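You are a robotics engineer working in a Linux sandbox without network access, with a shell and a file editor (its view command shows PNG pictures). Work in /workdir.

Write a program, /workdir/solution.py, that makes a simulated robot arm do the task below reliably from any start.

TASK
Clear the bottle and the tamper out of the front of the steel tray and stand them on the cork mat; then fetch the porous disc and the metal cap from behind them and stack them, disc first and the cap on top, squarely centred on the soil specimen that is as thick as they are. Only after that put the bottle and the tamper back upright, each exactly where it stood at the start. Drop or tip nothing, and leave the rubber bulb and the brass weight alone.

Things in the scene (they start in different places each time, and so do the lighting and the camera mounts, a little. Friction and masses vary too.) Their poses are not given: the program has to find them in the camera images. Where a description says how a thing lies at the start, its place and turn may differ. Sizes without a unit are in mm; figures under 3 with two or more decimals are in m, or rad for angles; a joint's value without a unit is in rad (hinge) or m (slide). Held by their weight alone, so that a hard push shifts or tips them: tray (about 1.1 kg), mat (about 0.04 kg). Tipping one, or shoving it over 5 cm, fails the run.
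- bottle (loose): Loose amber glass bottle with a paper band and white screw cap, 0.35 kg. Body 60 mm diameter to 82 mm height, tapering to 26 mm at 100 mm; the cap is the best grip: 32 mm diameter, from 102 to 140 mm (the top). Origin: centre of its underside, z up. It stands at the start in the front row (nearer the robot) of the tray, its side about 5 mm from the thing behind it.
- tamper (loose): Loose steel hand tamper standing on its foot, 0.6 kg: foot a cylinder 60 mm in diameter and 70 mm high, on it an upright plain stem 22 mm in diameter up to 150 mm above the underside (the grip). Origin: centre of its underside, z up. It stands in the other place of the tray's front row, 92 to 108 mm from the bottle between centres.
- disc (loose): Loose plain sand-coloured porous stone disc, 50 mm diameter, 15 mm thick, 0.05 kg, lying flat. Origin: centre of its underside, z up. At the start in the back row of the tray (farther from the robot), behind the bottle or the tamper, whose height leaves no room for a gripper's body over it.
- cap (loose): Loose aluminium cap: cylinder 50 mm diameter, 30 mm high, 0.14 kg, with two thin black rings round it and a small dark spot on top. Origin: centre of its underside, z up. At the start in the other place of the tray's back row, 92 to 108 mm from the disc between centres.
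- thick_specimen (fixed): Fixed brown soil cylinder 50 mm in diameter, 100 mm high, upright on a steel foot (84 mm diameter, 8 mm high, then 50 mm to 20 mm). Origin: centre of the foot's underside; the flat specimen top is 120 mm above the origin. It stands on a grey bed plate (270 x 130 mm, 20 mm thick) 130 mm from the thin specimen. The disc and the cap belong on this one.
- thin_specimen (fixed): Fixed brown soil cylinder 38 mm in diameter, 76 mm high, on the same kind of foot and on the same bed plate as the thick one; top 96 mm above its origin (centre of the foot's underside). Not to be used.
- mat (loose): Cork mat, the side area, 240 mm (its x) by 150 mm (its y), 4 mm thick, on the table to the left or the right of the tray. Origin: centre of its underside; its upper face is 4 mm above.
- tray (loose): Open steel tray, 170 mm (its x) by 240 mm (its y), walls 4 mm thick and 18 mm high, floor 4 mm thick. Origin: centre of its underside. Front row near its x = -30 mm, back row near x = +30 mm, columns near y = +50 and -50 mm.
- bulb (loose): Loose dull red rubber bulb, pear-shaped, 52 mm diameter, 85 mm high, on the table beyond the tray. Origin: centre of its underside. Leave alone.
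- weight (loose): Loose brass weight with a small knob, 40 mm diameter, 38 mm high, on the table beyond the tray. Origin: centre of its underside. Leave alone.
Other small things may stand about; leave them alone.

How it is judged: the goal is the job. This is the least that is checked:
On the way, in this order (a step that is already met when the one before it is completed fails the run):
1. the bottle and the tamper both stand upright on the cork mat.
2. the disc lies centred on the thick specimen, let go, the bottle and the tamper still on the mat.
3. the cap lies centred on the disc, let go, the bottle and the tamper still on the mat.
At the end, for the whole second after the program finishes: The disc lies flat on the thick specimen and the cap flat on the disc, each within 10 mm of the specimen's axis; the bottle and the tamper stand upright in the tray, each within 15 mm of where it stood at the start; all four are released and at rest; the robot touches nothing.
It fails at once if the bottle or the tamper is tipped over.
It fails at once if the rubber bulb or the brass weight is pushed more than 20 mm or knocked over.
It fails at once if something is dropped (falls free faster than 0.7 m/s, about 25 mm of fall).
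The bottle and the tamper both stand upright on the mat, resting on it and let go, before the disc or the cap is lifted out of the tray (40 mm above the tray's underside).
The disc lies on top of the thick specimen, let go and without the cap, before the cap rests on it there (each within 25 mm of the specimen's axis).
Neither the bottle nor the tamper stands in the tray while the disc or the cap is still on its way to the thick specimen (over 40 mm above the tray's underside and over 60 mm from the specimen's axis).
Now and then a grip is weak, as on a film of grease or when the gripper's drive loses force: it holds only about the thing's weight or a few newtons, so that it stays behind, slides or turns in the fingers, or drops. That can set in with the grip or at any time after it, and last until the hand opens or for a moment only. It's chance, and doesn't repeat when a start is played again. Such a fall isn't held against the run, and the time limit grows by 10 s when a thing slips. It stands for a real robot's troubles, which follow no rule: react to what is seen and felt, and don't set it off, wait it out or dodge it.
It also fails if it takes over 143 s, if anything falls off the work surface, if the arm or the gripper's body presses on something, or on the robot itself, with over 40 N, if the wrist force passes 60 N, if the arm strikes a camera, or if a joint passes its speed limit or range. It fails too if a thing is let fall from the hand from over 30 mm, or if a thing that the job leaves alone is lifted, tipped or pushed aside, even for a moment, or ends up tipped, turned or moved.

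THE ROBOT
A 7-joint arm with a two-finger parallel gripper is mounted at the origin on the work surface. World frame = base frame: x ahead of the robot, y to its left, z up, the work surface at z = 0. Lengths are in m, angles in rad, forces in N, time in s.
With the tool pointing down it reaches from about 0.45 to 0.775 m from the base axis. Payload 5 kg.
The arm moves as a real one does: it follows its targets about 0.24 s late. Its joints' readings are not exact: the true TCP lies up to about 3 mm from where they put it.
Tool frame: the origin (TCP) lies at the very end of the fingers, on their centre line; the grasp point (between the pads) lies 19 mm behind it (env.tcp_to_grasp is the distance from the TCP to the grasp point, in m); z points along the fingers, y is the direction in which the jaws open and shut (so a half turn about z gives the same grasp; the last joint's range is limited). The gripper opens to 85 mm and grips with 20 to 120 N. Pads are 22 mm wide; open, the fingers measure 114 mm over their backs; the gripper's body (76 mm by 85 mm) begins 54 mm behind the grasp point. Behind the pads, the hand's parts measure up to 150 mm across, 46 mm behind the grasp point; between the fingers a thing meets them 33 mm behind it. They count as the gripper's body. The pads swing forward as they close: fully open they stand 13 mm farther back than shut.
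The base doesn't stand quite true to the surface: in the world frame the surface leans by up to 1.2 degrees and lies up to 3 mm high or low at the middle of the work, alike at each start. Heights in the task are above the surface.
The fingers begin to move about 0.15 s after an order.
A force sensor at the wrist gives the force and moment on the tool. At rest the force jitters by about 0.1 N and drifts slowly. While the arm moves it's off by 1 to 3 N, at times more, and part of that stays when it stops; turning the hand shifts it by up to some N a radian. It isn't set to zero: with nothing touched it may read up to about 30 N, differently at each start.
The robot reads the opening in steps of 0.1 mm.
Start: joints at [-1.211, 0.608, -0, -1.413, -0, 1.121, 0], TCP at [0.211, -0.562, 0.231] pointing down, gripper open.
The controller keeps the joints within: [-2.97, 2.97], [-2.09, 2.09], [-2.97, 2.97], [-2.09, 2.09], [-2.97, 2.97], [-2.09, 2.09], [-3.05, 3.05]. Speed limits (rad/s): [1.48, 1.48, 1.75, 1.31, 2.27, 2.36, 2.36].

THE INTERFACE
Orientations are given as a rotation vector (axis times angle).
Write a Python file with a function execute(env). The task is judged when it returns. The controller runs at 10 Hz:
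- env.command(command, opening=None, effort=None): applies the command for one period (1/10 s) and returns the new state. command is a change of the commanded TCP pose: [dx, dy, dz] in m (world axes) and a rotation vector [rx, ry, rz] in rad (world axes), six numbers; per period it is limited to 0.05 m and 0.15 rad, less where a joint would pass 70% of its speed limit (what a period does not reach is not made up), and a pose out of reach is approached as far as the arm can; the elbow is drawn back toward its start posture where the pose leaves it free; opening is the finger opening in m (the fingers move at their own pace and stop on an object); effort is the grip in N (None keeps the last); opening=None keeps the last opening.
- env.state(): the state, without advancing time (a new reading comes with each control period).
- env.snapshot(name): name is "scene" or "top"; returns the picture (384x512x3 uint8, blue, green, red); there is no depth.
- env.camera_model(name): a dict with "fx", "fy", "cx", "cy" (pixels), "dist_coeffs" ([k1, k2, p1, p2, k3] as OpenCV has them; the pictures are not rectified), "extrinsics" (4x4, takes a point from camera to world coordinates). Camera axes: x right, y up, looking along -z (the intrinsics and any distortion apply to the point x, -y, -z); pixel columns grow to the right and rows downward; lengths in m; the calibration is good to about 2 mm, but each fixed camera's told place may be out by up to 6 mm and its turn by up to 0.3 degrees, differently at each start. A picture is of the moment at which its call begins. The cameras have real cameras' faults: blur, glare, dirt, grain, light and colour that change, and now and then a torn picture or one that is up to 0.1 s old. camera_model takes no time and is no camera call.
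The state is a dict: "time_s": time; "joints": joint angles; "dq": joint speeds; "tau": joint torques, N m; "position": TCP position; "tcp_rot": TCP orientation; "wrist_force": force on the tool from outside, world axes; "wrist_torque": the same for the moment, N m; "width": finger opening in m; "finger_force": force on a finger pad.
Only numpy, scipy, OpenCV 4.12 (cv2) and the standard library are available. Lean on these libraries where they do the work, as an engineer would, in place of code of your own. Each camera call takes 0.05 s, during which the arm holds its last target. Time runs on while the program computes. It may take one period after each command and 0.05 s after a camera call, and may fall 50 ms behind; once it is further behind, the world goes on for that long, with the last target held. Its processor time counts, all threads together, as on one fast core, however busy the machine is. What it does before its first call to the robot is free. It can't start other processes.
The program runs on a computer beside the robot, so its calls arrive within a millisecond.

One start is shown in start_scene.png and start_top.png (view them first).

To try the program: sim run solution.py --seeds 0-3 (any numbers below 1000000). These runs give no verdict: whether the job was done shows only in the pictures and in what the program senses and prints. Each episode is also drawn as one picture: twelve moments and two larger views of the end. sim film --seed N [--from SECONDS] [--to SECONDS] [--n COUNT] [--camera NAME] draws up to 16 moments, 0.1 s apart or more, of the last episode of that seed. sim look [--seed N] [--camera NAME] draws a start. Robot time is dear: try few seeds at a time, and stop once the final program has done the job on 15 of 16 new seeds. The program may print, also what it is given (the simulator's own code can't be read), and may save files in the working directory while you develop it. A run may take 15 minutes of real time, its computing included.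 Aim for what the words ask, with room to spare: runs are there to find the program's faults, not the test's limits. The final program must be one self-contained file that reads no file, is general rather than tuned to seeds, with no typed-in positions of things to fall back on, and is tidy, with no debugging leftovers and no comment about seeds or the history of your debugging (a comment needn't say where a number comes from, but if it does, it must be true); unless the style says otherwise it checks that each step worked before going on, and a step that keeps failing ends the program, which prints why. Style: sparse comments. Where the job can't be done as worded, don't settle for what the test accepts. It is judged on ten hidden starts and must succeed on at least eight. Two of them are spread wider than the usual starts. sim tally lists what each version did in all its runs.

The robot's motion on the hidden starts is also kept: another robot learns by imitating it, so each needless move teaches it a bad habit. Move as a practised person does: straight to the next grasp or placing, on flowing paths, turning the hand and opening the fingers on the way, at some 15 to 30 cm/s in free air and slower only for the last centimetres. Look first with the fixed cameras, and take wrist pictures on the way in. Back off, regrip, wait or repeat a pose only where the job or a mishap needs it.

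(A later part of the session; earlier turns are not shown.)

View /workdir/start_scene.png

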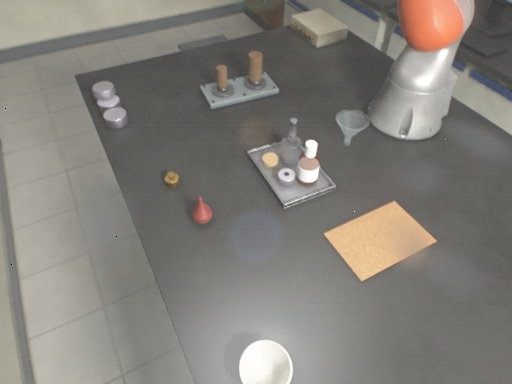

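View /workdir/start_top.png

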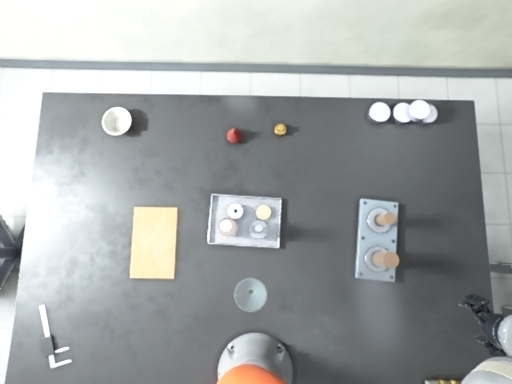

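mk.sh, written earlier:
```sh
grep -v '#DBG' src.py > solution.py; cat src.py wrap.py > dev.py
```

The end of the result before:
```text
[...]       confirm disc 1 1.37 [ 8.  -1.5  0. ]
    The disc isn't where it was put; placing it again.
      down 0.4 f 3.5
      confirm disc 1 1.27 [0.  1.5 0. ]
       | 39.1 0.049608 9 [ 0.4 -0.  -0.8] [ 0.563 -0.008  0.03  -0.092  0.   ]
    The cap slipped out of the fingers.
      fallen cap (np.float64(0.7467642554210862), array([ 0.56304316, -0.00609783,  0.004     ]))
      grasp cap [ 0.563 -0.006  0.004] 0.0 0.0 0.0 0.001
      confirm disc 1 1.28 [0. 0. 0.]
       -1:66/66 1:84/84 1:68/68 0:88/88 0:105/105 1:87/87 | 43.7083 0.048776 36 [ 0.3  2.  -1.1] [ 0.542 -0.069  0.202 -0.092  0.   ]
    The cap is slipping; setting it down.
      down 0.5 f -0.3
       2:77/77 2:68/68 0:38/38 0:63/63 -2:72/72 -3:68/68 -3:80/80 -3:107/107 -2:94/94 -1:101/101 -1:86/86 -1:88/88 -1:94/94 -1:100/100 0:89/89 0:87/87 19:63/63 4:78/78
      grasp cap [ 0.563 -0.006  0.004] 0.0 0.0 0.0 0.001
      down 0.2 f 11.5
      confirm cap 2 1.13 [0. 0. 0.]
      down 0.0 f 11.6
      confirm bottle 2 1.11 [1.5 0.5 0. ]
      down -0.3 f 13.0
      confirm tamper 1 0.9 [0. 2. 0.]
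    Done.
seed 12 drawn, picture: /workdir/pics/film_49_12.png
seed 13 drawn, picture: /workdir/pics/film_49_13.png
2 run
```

```bash
cd /workdir; sh mk.sh; grep -n -i "dbg\|seed" solution.py; awk 'length>120{print FILENAME": "FNR}' solution.py; python3 -m pyflakes solution.py 2>&1|head; sed -n '/^# Motion/,$p' solution.py; sim run solution.py --seeds 2000-2007
```

```text
# Motion

class Arm:
    def __init__(self, env):
        self.env = env
        self.state = env.state()
        self.opening = self.state["width"]
        self.bias, self.bias_samples = np.zeros(3), 0
        self.velocity = np.zeros(3)
        self.resync()
        ahead = self.sent_turn.apply([1, 0, 0])
        self.pose = np.r_[self.position(), np.arctan2(ahead[1], ahead[0]), 0.0]

    def resync(self):
        """At rest, the controller's target is where the hand is."""
        self.sent_position = np.array(self.state["position"])
        self.sent_turn = Rotation.from_rotvec(self.state["tcp_rot"])

    def learn_bias(self, difference, direction):
        """Learn, along one direction, how far the cameras see the hand from where the joints put it."""
        self.bias_samples += 1
        shift = (difference - self.bias) @ direction * direction / min(self.bias_samples, 2)
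        self.bias = self.bias + shift
        self.pose = self.pose + np.r_[shift, 0, 0]

    def position(self):
        back = Rotation.from_rotvec(self.state["tcp_rot"]).apply(self.env.tcp_to_grasp * UP)
        return TABLE_TURN.inv().apply(self.state["position"] - back - TABLE_SHIFT) + self.bias

    def force(self):
        return np.array(self.state["wrist_force"])

    def tcp(self, pose):
        tool = TABLE_TURN * attitude(pose) * Rotation.from_rotvec([np.pi, 0, 0])
        return TABLE_TURN.apply(pose[:3] - self.bias) + TABLE_SHIFT + tool.apply(self.env.tcp_to_grasp * UP), tool

    def change(self, position, tool, pose):
        """The command from a TCP pose to a hand pose, and the largest share of a joint's speed it takes."""
        new_position, new_tool = self.tcp(pose)
        command = np.r_[new_position - position, (new_tool * tool.inv()).as_rotvec()]
        points, axes = arm_points(self.state["joints"] + 0.2 * self.state["dq"])
        jacobian = np.c_[np.cross(axes, points[-1] - points), axes].T
        share = (abs(np.linalg.pinv(jacobian) @ command) / JOINT_SPEEDS).max() / PERIOD
        return command, max(share, np.linalg.norm(command[:3]) / 0.075, np.linalg.norm(command[3:]) / 0.22, 1e-6)

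    def step(self, pose=None, period=PERIOD):
        """One control period. The target leads the pose a little, to shorten the arm's lag."""
        pose = self.pose if pose is None else pose
        command, share = self.change(self.sent_position, self.sent_turn, pose + LEAD / period * (pose - self.pose))
        command *= min(1, 0.62 / share)
        self.sent_position += command[:3]
        self.sent_turn = Rotation.from_rotvec(command[3:]) * self.sent_turn
        self.velocity, self.pose = (pose - self.pose)[:3] / period, pose
        self.state = self.env.command(command, opening=self.opening, effort=EFFORT)

    def follow(self, path, first_speed=0.08, last_speed=0.03, period=PERIOD):
        """Move along a path, yielding after each period so that the caller can watch and break off."""
        duration, pose_at = schedule(path, first_speed, last_speed)
        time = 0.0
        while time < duration:
            share = self.change(*self.tcp(self.pose), pose_at(time + period))[1]
            time += period * min(1, 0.56 / share)
            self.step(pose_at(time), period)
            yield

    def move(self, path):
        for _ in self.follow(path):
            pass

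    def brake(self):
        while span(self.velocity) > 0.05:
            self.step(self.pose + np.r_[0.45 * PERIOD * self.velocity[:2], 0, 0, 0])

    def halt(self, relief):
        """Take the target back to just above where the hand is."""
        self.step(np.r_[self.position() + relief * UP, self.pose[3:]])

    def settle(self):
        for _ in range(12):
            if np.linalg.norm(self.position() - self.pose[:3]) < 0.0025:
                return
            if abs(self.state["dq"]).max() < 0.005:
                self.resync()
            self.step()
        raise Failure("the arm doesn't reach its target")

    def await_grip(self):
        for _ in range(8):
            before = self.state["width"]
            self.step()
            if abs(self.state["width"] - before) < 0.0003:
                break
        return self.state["width"] > self.opening + 0.004

    def release(self):
        free = min(self.state["width"] + 0.012, OPENING - 0.002)
        self.opening = OPENING
        for _ in range(20):
            self.step()
            if self.state["width"] > free:
                return
        raise Failure("the fingers don't open")


class Hold:
    """Carries a gripped thing, watching it by feel and with the scene camera."""

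    def __init__(self, arm, world, name, unloaded):
        self.arm, self.world, self.name, self.unloaded = arm, world, name, unloaded
        self.width = arm.state["width"]
        # The jaws centre the thing between the pads, but along the pads it stays where it stood.
        along, self.jaws = at_height(turn(arm.pose[3]).T, 0.0)
        to_hand = arm.pose[:3] - world.things[name]
        self.to_hand = (to_hand @ along) * along + to_hand[2] * UP
        foot = at_height(ROUND[name][0][0] * ring(20), 0.0) - self.to_hand
        self.cloud = np.vstack([hand_cloud(self.width), attitude(arm.pose).inv().apply(foot)])

        self.first_view, self.hand = world.glance(), arm.position()
        origins = world.things[name] + at_height(grid(0.006, 0.006, 0.001), 0.0).reshape(-1, 3)
        score = self.first_view.match(name, origins, world.things, self.near_finger(self.hand))
        self.seen_offset = origins[score.argmax()] - self.hand
        self.longest_slide = height_of(name) - GRIP_HEIGHT[name] + 0.015
        self.sags = [0.0]
        self.seen_sagging = 0
        self.in_sight = False

    def near_finger(self, hand):
        pose, cloud = np.r_[hand, self.arm.pose[3:]], hand_cloud(self.width)
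        side = attitude(pose).inv().apply(self.first_view.camera.eye - hand)[1]
        return placed(cloud[cloud[:, 1] * side > 0], pose)

    def look(self):
        """Measure how far the thing hangs below where it was gripped."""
        view, hand, others = self.world.glance(), self.arm.position(), self.world.without(self.name)
        firm_origin = hand + self.seen_offset
        room = np.clip(firm_origin[2], 0.004, self.longest_slide)
        sag, aside = np.array(list(product(np.arange(-0.004, room, 0.001), (-0.002, 0, 0.002)))).T
        shifts = aside[:, None] * view.camera.axes[:, 0] - sag[:, None] * UP
        stale = np.linspace(0, 0.7, 12)[:, None] * (self.hand - hand)
        origins, sag = firm_origin + np.vstack([shifts, stale]), np.r_[sag, np.zeros(len(stale))]
        question = (self.name, origins, others, self.near_finger(hand))
        score = view.match(*question)
        if span(firm_origin - self.world.things[self.name]) > 0.08:
            score -= np.maximum(self.first_view.match(*question) - 0.1, 0)
        firm = score[sag < 0.0035].max()
        self.hand = hand
        self.sags.append(sag[np.argmax(score - 5 * abs(sag))])
        self.in_sight = score.max() > 0.3
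        self.seen_sagging = self.seen_sagging + 1 if self.in_sight and score.max() > firm + 0.12 else 0

    def lost(self):
        return self.arm.state["width"] < self.width - 0.0045

    def bumped(self):
        extra = self.arm.force() - self.unloaded
        return extra[2] > 7 or span(extra) > 10

    def loose(self):
        state = self.arm.state
        return state["finger_force"] < 0.8 * EFFORT or abs(state["width"] - self.width) > 0.0003

    def travel(self, place, hover, rise):
        arm = self.arm
        end = np.r_[place + self.to_hand + hover * UP, arm.pose[3:]]
        path = plan_path(arm.pose, end, self.cloud, self.world.without(self.name), rise, 0.6 * rise)
        chords = path[:, :3] - path[0, :3]
        lengths = np.linalg.norm(chords, axis=1) + 1e-9
        speed = (chords @ arm.velocity / lengths)[np.argmax(lengths > 0.02)]
        return arm.follow(path, max(speed, 0.03), CREEP, PERIOD + SNAPSHOT_TIME)

    def origin(self):
        return self.arm.pose[:3] - self.to_hand

    def carry(self, goal, hover):
        """Bring the thing to just above its goal; False at the first sign of trouble."""
        for _ in self.travel(goal, hover, 0.048 if self.name in TALL else 0.035):
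            if self.bumped() or self.loose():
                return False
            left = self.origin() - goal
            if span(left) < 0.001 and 0.55 * left[2] < np.median(self.sags[-7:]):
                break
            self.look()
            # The fingers half hide the disc and the cap: their pictures count only where a slide matters most.
            if self.seen_sagging > 1 and (self.name in TALL or span(left) < 0.08):
                return False
        return True

    def seek_refuge(self, goal):
        """Bring a slipping thing over the nearest safe place, and return that place."""
        arm = self.arm
        if self.bumped():
            arm.halt(0.003)
        place = plan_refuge(self.world, self.name, goal, self.origin() + 0.15 * arm.velocity)
        way = place - self.origin()
        hover = self.longest_slide + HOVER
        if span(way) < 0.02:
            hover = np.clip(-way[2], 0.001, hover)
        self.look()
        for _ in self.travel(place, hover, 0.0):
            if self.lost():
                break
            if self.bumped() and span(place - self.origin()) < 0.003:
                arm.halt(0.001)
                break
            self.look()
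        return place

    def touch_down(self, place, slipped):
        """Lower the thing until the wrist feels it land, or until it must have."""
        arm = self.arm
        free = min(arm.force()[2], self.unloaded[2] + 2 - 0.8 * WEIGHT[self.name])
        while arm.force()[2] < free + 2.5 and not self.lost():
            height = self.origin()[2] - place[2]
            if height < (0.0 if slipped else -0.003):
                break
            speed, period = CREEP if height > 0.0015 else CREEP / 2, PERIOD
            if slipped and height > 0.008:
                self.look()
                period += SNAPSHOT_TIME
                if self.in_sight:
                    speed = np.clip(2.5 * (height - max(self.sags[-3:]) - 0.004), CREEP, 0.05)
            arm.step(raised(arm.pose, -speed * period), period)
        arm.step(raised(arm.pose, arm.position()[2] - arm.pose[2]))


class Job:
    def __init__(self, env):
        self.world = survey(env)
        self.arm = Arm(env)
        self.todo = plan_steps(self.world)
        self.finished = {}
        self.unchecked = {}
        self.let_go = {}
        self.disturbed = set()

    def run(self):
        while self.todo:
            step = self.todo[0]
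            step.attempts += 1
            if step.attempts > ATTEMPTS:
                raise Failure(f"the {step.name} isn't in its place after {ATTEMPTS} attempts")
            hold = self.pick(step)
            if hold:
                self.place(step, hold)
            if not self.todo:
                self.withdraw()
                self.repair(self.review())

    def done(self, step):
        miss = self.world.things[step.name] - step.goal
        return span(miss) < step.tolerance and abs(miss[2]) < 0.005

    def go(self, pose, last_speed=0.03):
        """Move the open hand; False if it ran into something."""
        arm = self.arm
        path = plan_path(arm.pose, pose, hand_cloud(OPENING), self.world.things, 0.0, 0.012)
        usual = arm.force()
        for _ in arm.follow(path, last_speed=last_speed):
            if np.linalg.norm(arm.force() - usual) > 9:
                arm.halt(0.006)
                return False
            usual += 0.3 * (arm.force() - usual)
        arm.settle()
        return True

    def withdraw(self):
        arm = self.arm
        arm.move(np.array([arm.pose, raised(arm.pose, np.clip(0.24 - arm.pose[2], 0.02, 0.08))]))

    def pick(self, step):
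        arm, name = self.arm, step.name
        if not self.go(plan_grasp(self.world, name, step.goal), CREEP if name in self.disturbed else 0.03):
            print(f"The hand touched something on its way to the {name}.")
            self.find_again(name, self.world.things[name])
            return None
        unloaded = arm.force()
        # Shutting no further than this keeps the fingertips off the floor if the thing isn't there.
        arm.opening = GRIP_WIDTH[name] - 0.008
        arm.step()
        self.unchecked.pop(name, None)
        self.let_go.pop(name, None)
        faults = self.review()
        if faults:
            arm.release()
            self.repair(faults)
        elif arm.await_grip():
            return Hold(arm, self.world, name, unloaded)
        else:
            print(f"The fingers missed the {name}.")
            self.find_again(name, self.world.things[name])
        return None

    def place(self, step, hold):
        arm, world, name, place = self.arm, self.world, step.name, step.goal
        # A thing picked up after a fall may sit askew in the fingers, and land early.
        slipped = not hold.carry(place, 4 * HOVER if name in self.disturbed else HOVER)
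        if slipped and not hold.lost():
            print(f"The {name} is slipping; setting it down.")
            place = hold.seek_refuge(place)
        if not hold.lost():
            hold.touch_down(place, slipped)
        if hold.lost():
            print(f"The {name} slipped out of the fingers.")
            near = arm.position()
            arm.brake()
            self.find_again(name, near)
            if name == "cap" and span(world.things["cap"] - step.goal) > 0.04:
                self.unchecked["disc"] = self.finished["disc"]
        else:
            world.things[name] = at_height(hold.origin()[:2], place[2])
            arm.release()
            if not slipped and name not in self.disturbed:
                self.let_go[name] = (world.things[name] - arm.bias, hold.jaws)
            elif slipped and name in TALL and world.confirm(world.look(1), name) is False:
                self.find_again(name, place)
        if self.done(step):
            self.unchecked[name] = self.finished[name] = self.todo.pop(0)
            if name == "cap":
                self.unchecked.pop("disc", None)

    def review(self):
        """Check the earlier placings that are in view; returns the faulty ones as (step, still seen)."""
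        faults = []
        views = self.world.look(2) if self.unchecked else []
        for name, step in list(self.unchecked.items()):
            seen = self.world.confirm(views, name)
            if seen is None:
                continue
            del self.unchecked[name]
            let_go = self.let_go.pop(name, None)
            if seen and let_go:
                self.arm.learn_bias(self.world.things[name] - let_go[0], let_go[1])
            if not (seen and self.done(step)):
                faults.append((step, seen))
        return faults

    def repair(self, faults):
        for step, seen in reversed(faults):
            if not seen:
                self.find_again(step.name, step.goal)
            if not self.done(step):
                print(f"The {step.name} isn't where it was put; placing it again.")
                self.todo.insert(0, step)

    def find_again(self, name, near):
        """Look for a thing that got away, swinging the arm out of the cameras' way if need be."""
        arm, world = self.arm, self.world
        self.disturbed.add(name)
        arm.release()
        self.withdraw()
        score, origin = world.find_fallen(name, near)
        for swing, enough in ((-0.6, 1.6), (0.6, 1.0)):
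            if score > enough * world.least_score[name]:
                break
            if not self.go(np.r_[0.56 * turn(swing) @ near[:2] / span(near), 0.26, arm.pose[3], 0.0]):
                raise Failure("the hand ran into something")
            score, origin = world.find_fallen(name, near)
        if score < world.least_score[name]:
            raise Failure(f"the {name} can't be found standing within reach")
        world.things[name] = origin


def survey(env):
    for _ in range(2):
        try:
            return World(env)
        except Failure as reason:
            print(f"Looking again: {reason}.")
    return World(env)


def execute(env):
    cv2.setNumThreads(1)
    try:
        Job(env).run()
        print("Done.")
    except Failure as reason:
        print(f"Stopped: {reason}.")
seed 2000: ran (44.5 s, 0.5 s of it while the program computed)
  peaks (forces smoothed over 0.04 s; joint_speed as a share of its limit): {'wrist_N': 12.23, 'joint_speed': 0.43}
  printed:
    Done.
seed 2001: ran (51.74 s, 0.44 s of it while the program computed)
  peaks (forces smoothed over 0.04 s; joint_speed as a share of its limit): {'wrist_N': 15.52, 'joint_speed': 0.37}
  printed:
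    The disc is slipping; setting it down.
    The cap is slipping; setting it down.
    Done.
seed 2002: ran (47.53 s, 0.43 s of it while the program computed)
  peaks (forces smoothed over 0.04 s; joint_speed as a share of its limit): {'wrist_N': 16.32, 'joint_speed': 0.47}
  printed:
    The disc is slipping; setting it down.
    Done.
seed 2003: ran (45.62 s, 0.47 s of it while the program computed)
  peaks (forces smoothed over 0.04 s; joint_speed as a share of its limit): {'wrist_N': 14.3, 'joint_speed': 0.39}
  printed:
    The cap is slipping; setting it down.
    Done.
seed 2004: ran (46.11 s, 0.41 s of it while the program computed)
  peaks (forces smoothed over 0.04 s; joint_speed as a share of its limit): {'wrist_N': 13.46, 'joint_speed': 0.41}
  printed:
    Done.
seed 2005: ran (49.67 s, 0.47 s of it while the program computed)
  peaks (forces smoothed over 0.04 s; joint_speed as a share of its limit): {'wrist_N': 13.97, 'joint_speed': 0.4}
  printed:
    The disc is slipping; setting it down.
    The cap is slipping; setting it down.
    Done.
seed 2006: ran (45.41 s, 0.46 s of it while the program computed)
  peaks (forces smoothed over 0.04 s; joint_speed as a share of its limit): {'wrist_N': 17.54, 'joint_speed': 0.39}
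  printed:
    Done.
seed 2007: ran (44.54 s, 0.49 s of it while the program computed)
  peaks (forces smoothed over 0.04 s; joint_speed as a share of its limit): {'wrist_N': 14.3, 'joint_speed': 0.48}
  printed:
    Done.
seed 2000 drawn, picture: /workdir/pics/film_57_2000.png
seed 2001 drawn, picture: /workdir/pics/film_57_2001.png
seed 2002 drawn, picture: /workdir/pics/film_57_2002.png
seed 2003 drawn, picture: /workdir/pics/film_57_2003.png
seed 2004 drawn, picture: /workdir/pics/film_57_2004.png
seed 2005 drawn, picture: /workdir/pics/film_57_2005.png
seed 2006 drawn, picture: /workdir/pics/film_57_2006.png
seed 2007 drawn, picture: /workdir/pics/film_57_2007.png
8 run
```

```bash
cd /workdir; sim run solution.py --seeds 2008-2015 | grep -v drawn; python3 - <<'E'
import cv2,numpy as np,glob
I=[cv2.imread(sorted(glob.glob(f'pics/film_*_{s}.png'))[-1])[695:1065,700:1150] for s in range(2000,2016)]
cv2.imwrite('pics/x.png',np.vstack([np.hstack(I[i*4:i*4+4]) for i in range(4)]))
E
sim tally | tail -30
```

View /workdir/pics/x.png

```text
seed 2008: ran (45.5 s, 0.5 s of it while the program computed)
  peaks (forces smoothed over 0.04 s; joint_speed as a share of its limit): {'wrist_N': 11.95, 'joint_speed': 0.35}
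  printed:
    Done.
seed 2009: ran (45.28 s, 0.48 s of it while the program computed)
  peaks (forces smoothed over 0.04 s; joint_speed as a share of its limit): {'wrist_N': 20.25, 'joint_speed': 0.41}
  printed:
    Done.
seed 2010: ran (43.88 s, 0.47 s of it while the program computed)
  peaks (forces smoothed over 0.04 s; joint_speed as a share of its limit): {'wrist_N': 12.85, 'joint_speed': 0.39}
  printed:
    Done.
seed 2011: ran (43.14 s, 0.49 s of it while the program computed)
  peaks (forces smoothed over 0.04 s; joint_speed as a share of its limit): {'wrist_N': 10.66, 'joint_speed': 0.44}
  printed:
    Done.
seed 2012: ran (44.64 s, 0.44 s of it while the program computed)
  peaks (forces smoothed over 0.04 s; joint_speed as a share of its limit): {'wrist_N': 10.74, 'joint_speed': 0.49}
  printed:
    Done.
seed 2013: ran (53.53 s, 0.42 s of it while the program computed)
  peaks (forces smoothed over 0.04 s; joint_speed as a share of its limit): {'wrist_N': 15.29, 'joint_speed': 0.41}
  printed:
    The tamper is slipping; setting it down.
    Done.
seed 2014: ran (43.99 s, 0.49 s of it while the program computed)
  peaks (forces smoothed over 0.04 s; joint_speed as a share of its limit): {'wrist_N': 14.52, 'joint_speed': 0.39}
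  printed:
    Done.
seed 2015: ran (46.38 s, 0.47 s of it while the program computed)
  peaks (forces smoothed over 0.04 s; joint_speed as a share of its limit): {'wrist_N': 10.76, 'joint_speed': 0.45}
  printed:
    The disc is slipping; setting it down.
    Done.
8 run
versions 1-1: 2 runs
version 2, probe.py: 18 runs, on seeds 2-19; peak wrist force 0 N, highest fall 0 mm, largest shift of a thing to be left alone 0 mm
version 3, touch.py: 1 runs, on seeds 0; peak wrist force 64 N, highest fall 0 mm, largest shift of a thing to be left alone 0 mm
version 4, stepr.py: 1 runs, on seeds 0; peak wrist force 0 N, highest fall 0 mm, largest shift of a thing to be left alone 0 mm
version 5, touch.py: 4 runs, on seeds 1-4; peak wrist force 18 N, highest fall 0 mm, largest shift of a thing to be left alone 0 mm
version 6, dev.py: 2 runs, on seeds 2-3; peak wrist force 60 N, highest fall 8 mm, largest shift of a thing to be left alone 379 mm
version 7, touch2.py: 1 runs, on seeds 1; peak wrist force 14 N, highest fall 0 mm, largest shift of a thing to be left alone 0 mm
version 8, dev.py: 2 runs, on seeds 2-3; peak wrist force 34 N, highest fall 0 mm, largest shift of a thing to be left alone 2 mm
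version 9, dev.py: 4 runs, on seeds 8-11; peak wrist force 20 N, highest fall 0 mm, largest shift of a thing to be left alone 2 mm
version 10, devi.py: 4 runs, on seeds 0-1,6-7; peak wrist force 61 N, highest fall 4 mm, largest shift of a thing to be left alone 348 mm
version 11, dev.py: 8 runs, on seeds 100-107; peak wrist force 19 N, highest fall 0 mm, largest shift of a thing to be left alone 2 mm
version 12, devi.py: 2 runs, on seeds 12-13; peak wrist force 15 N, highest fall 1 mm, largest shift of a thing to be left alone 2 mm
version 13, solution.py as it stands: 16 runs, on seeds 2000-2015; peak wrist force 20 N, highest fall 0 mm, largest shift of a thing to be left alone 3 mm
```

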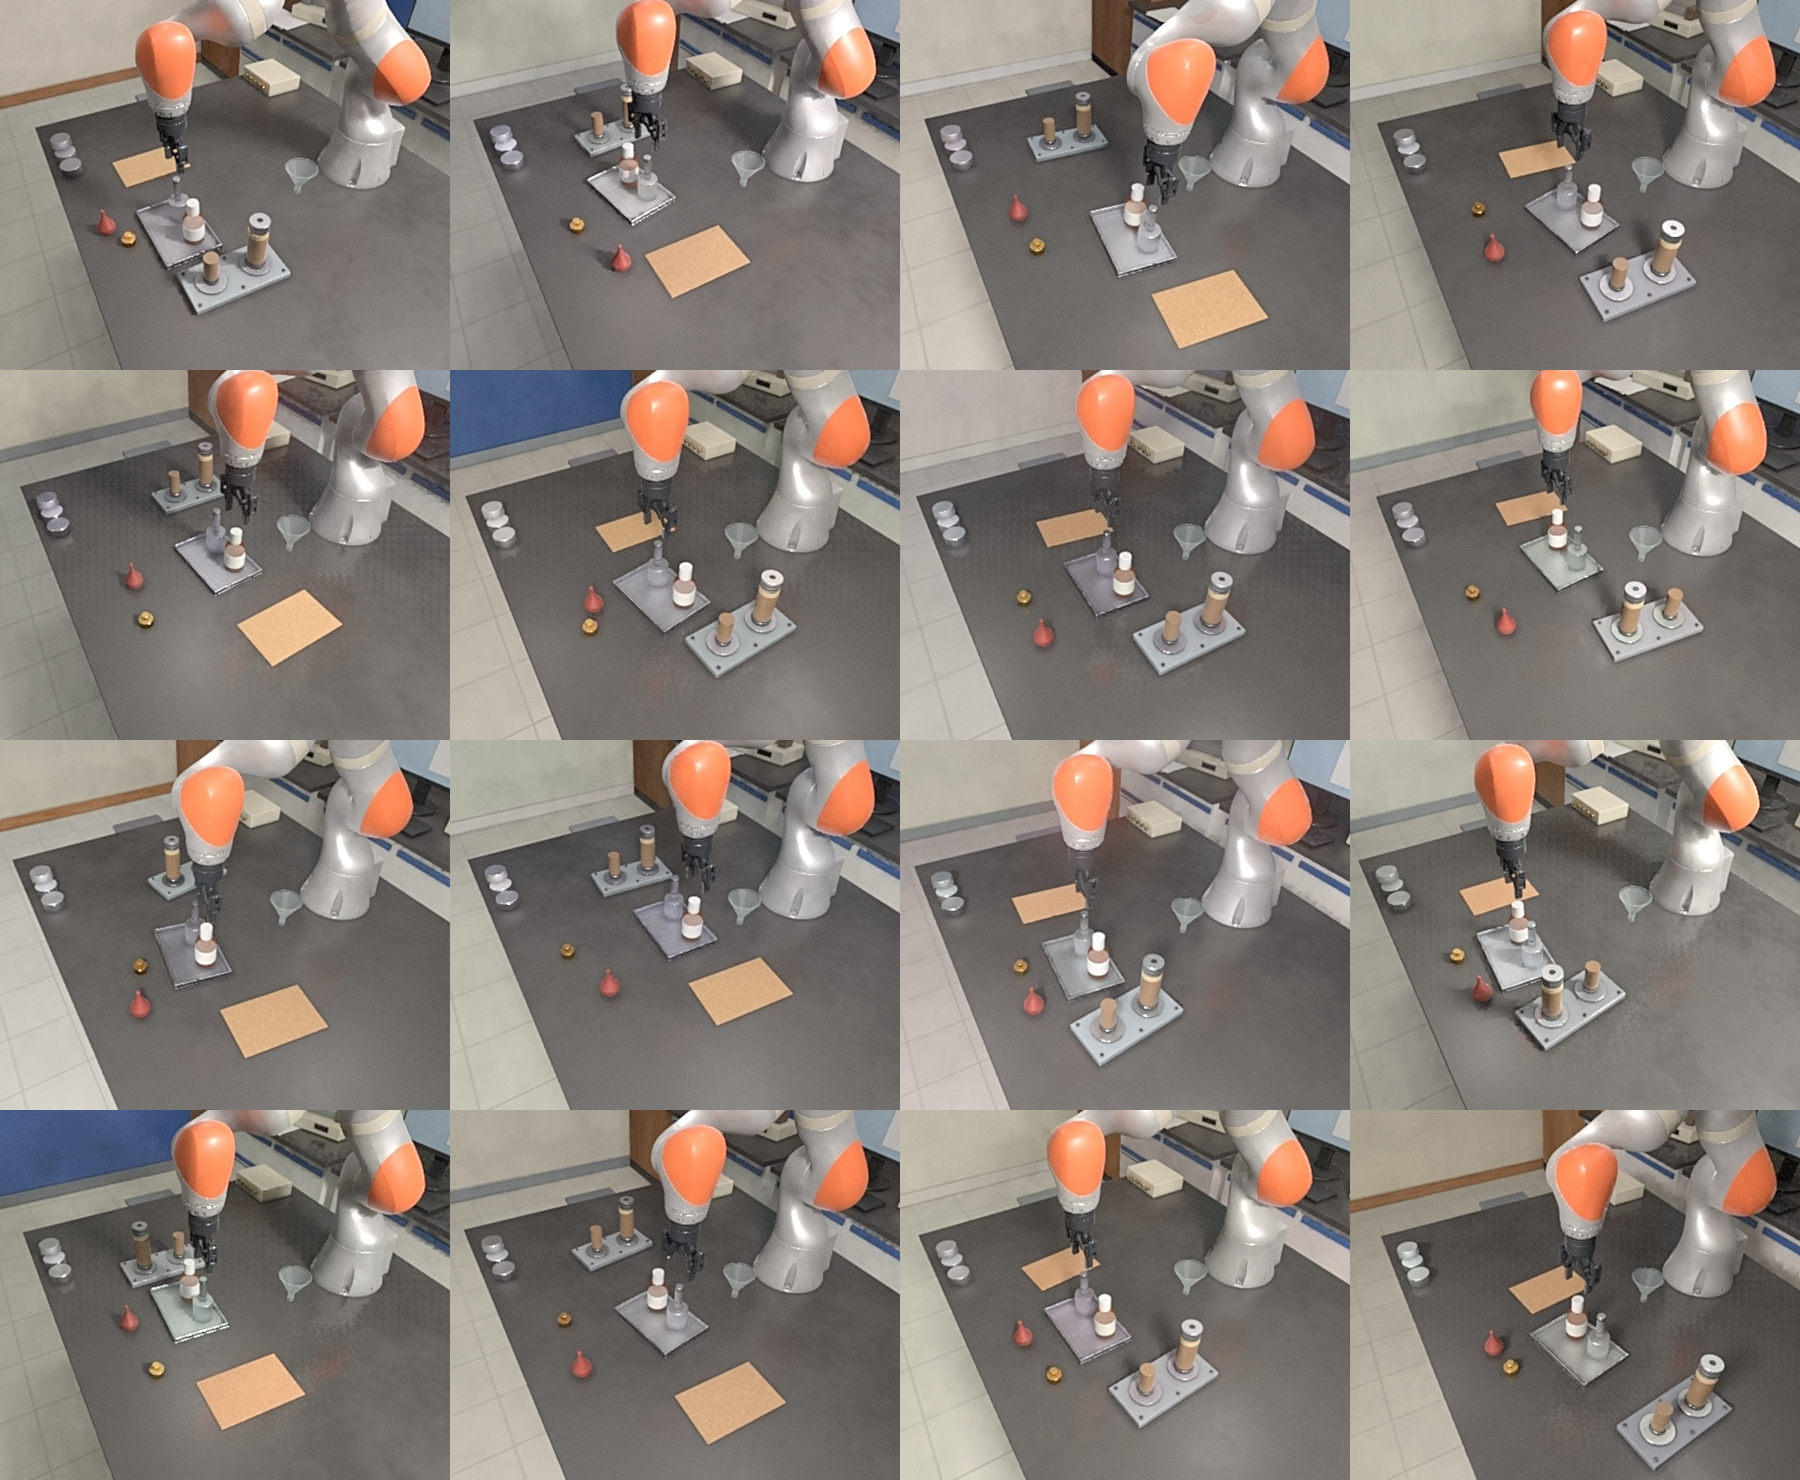

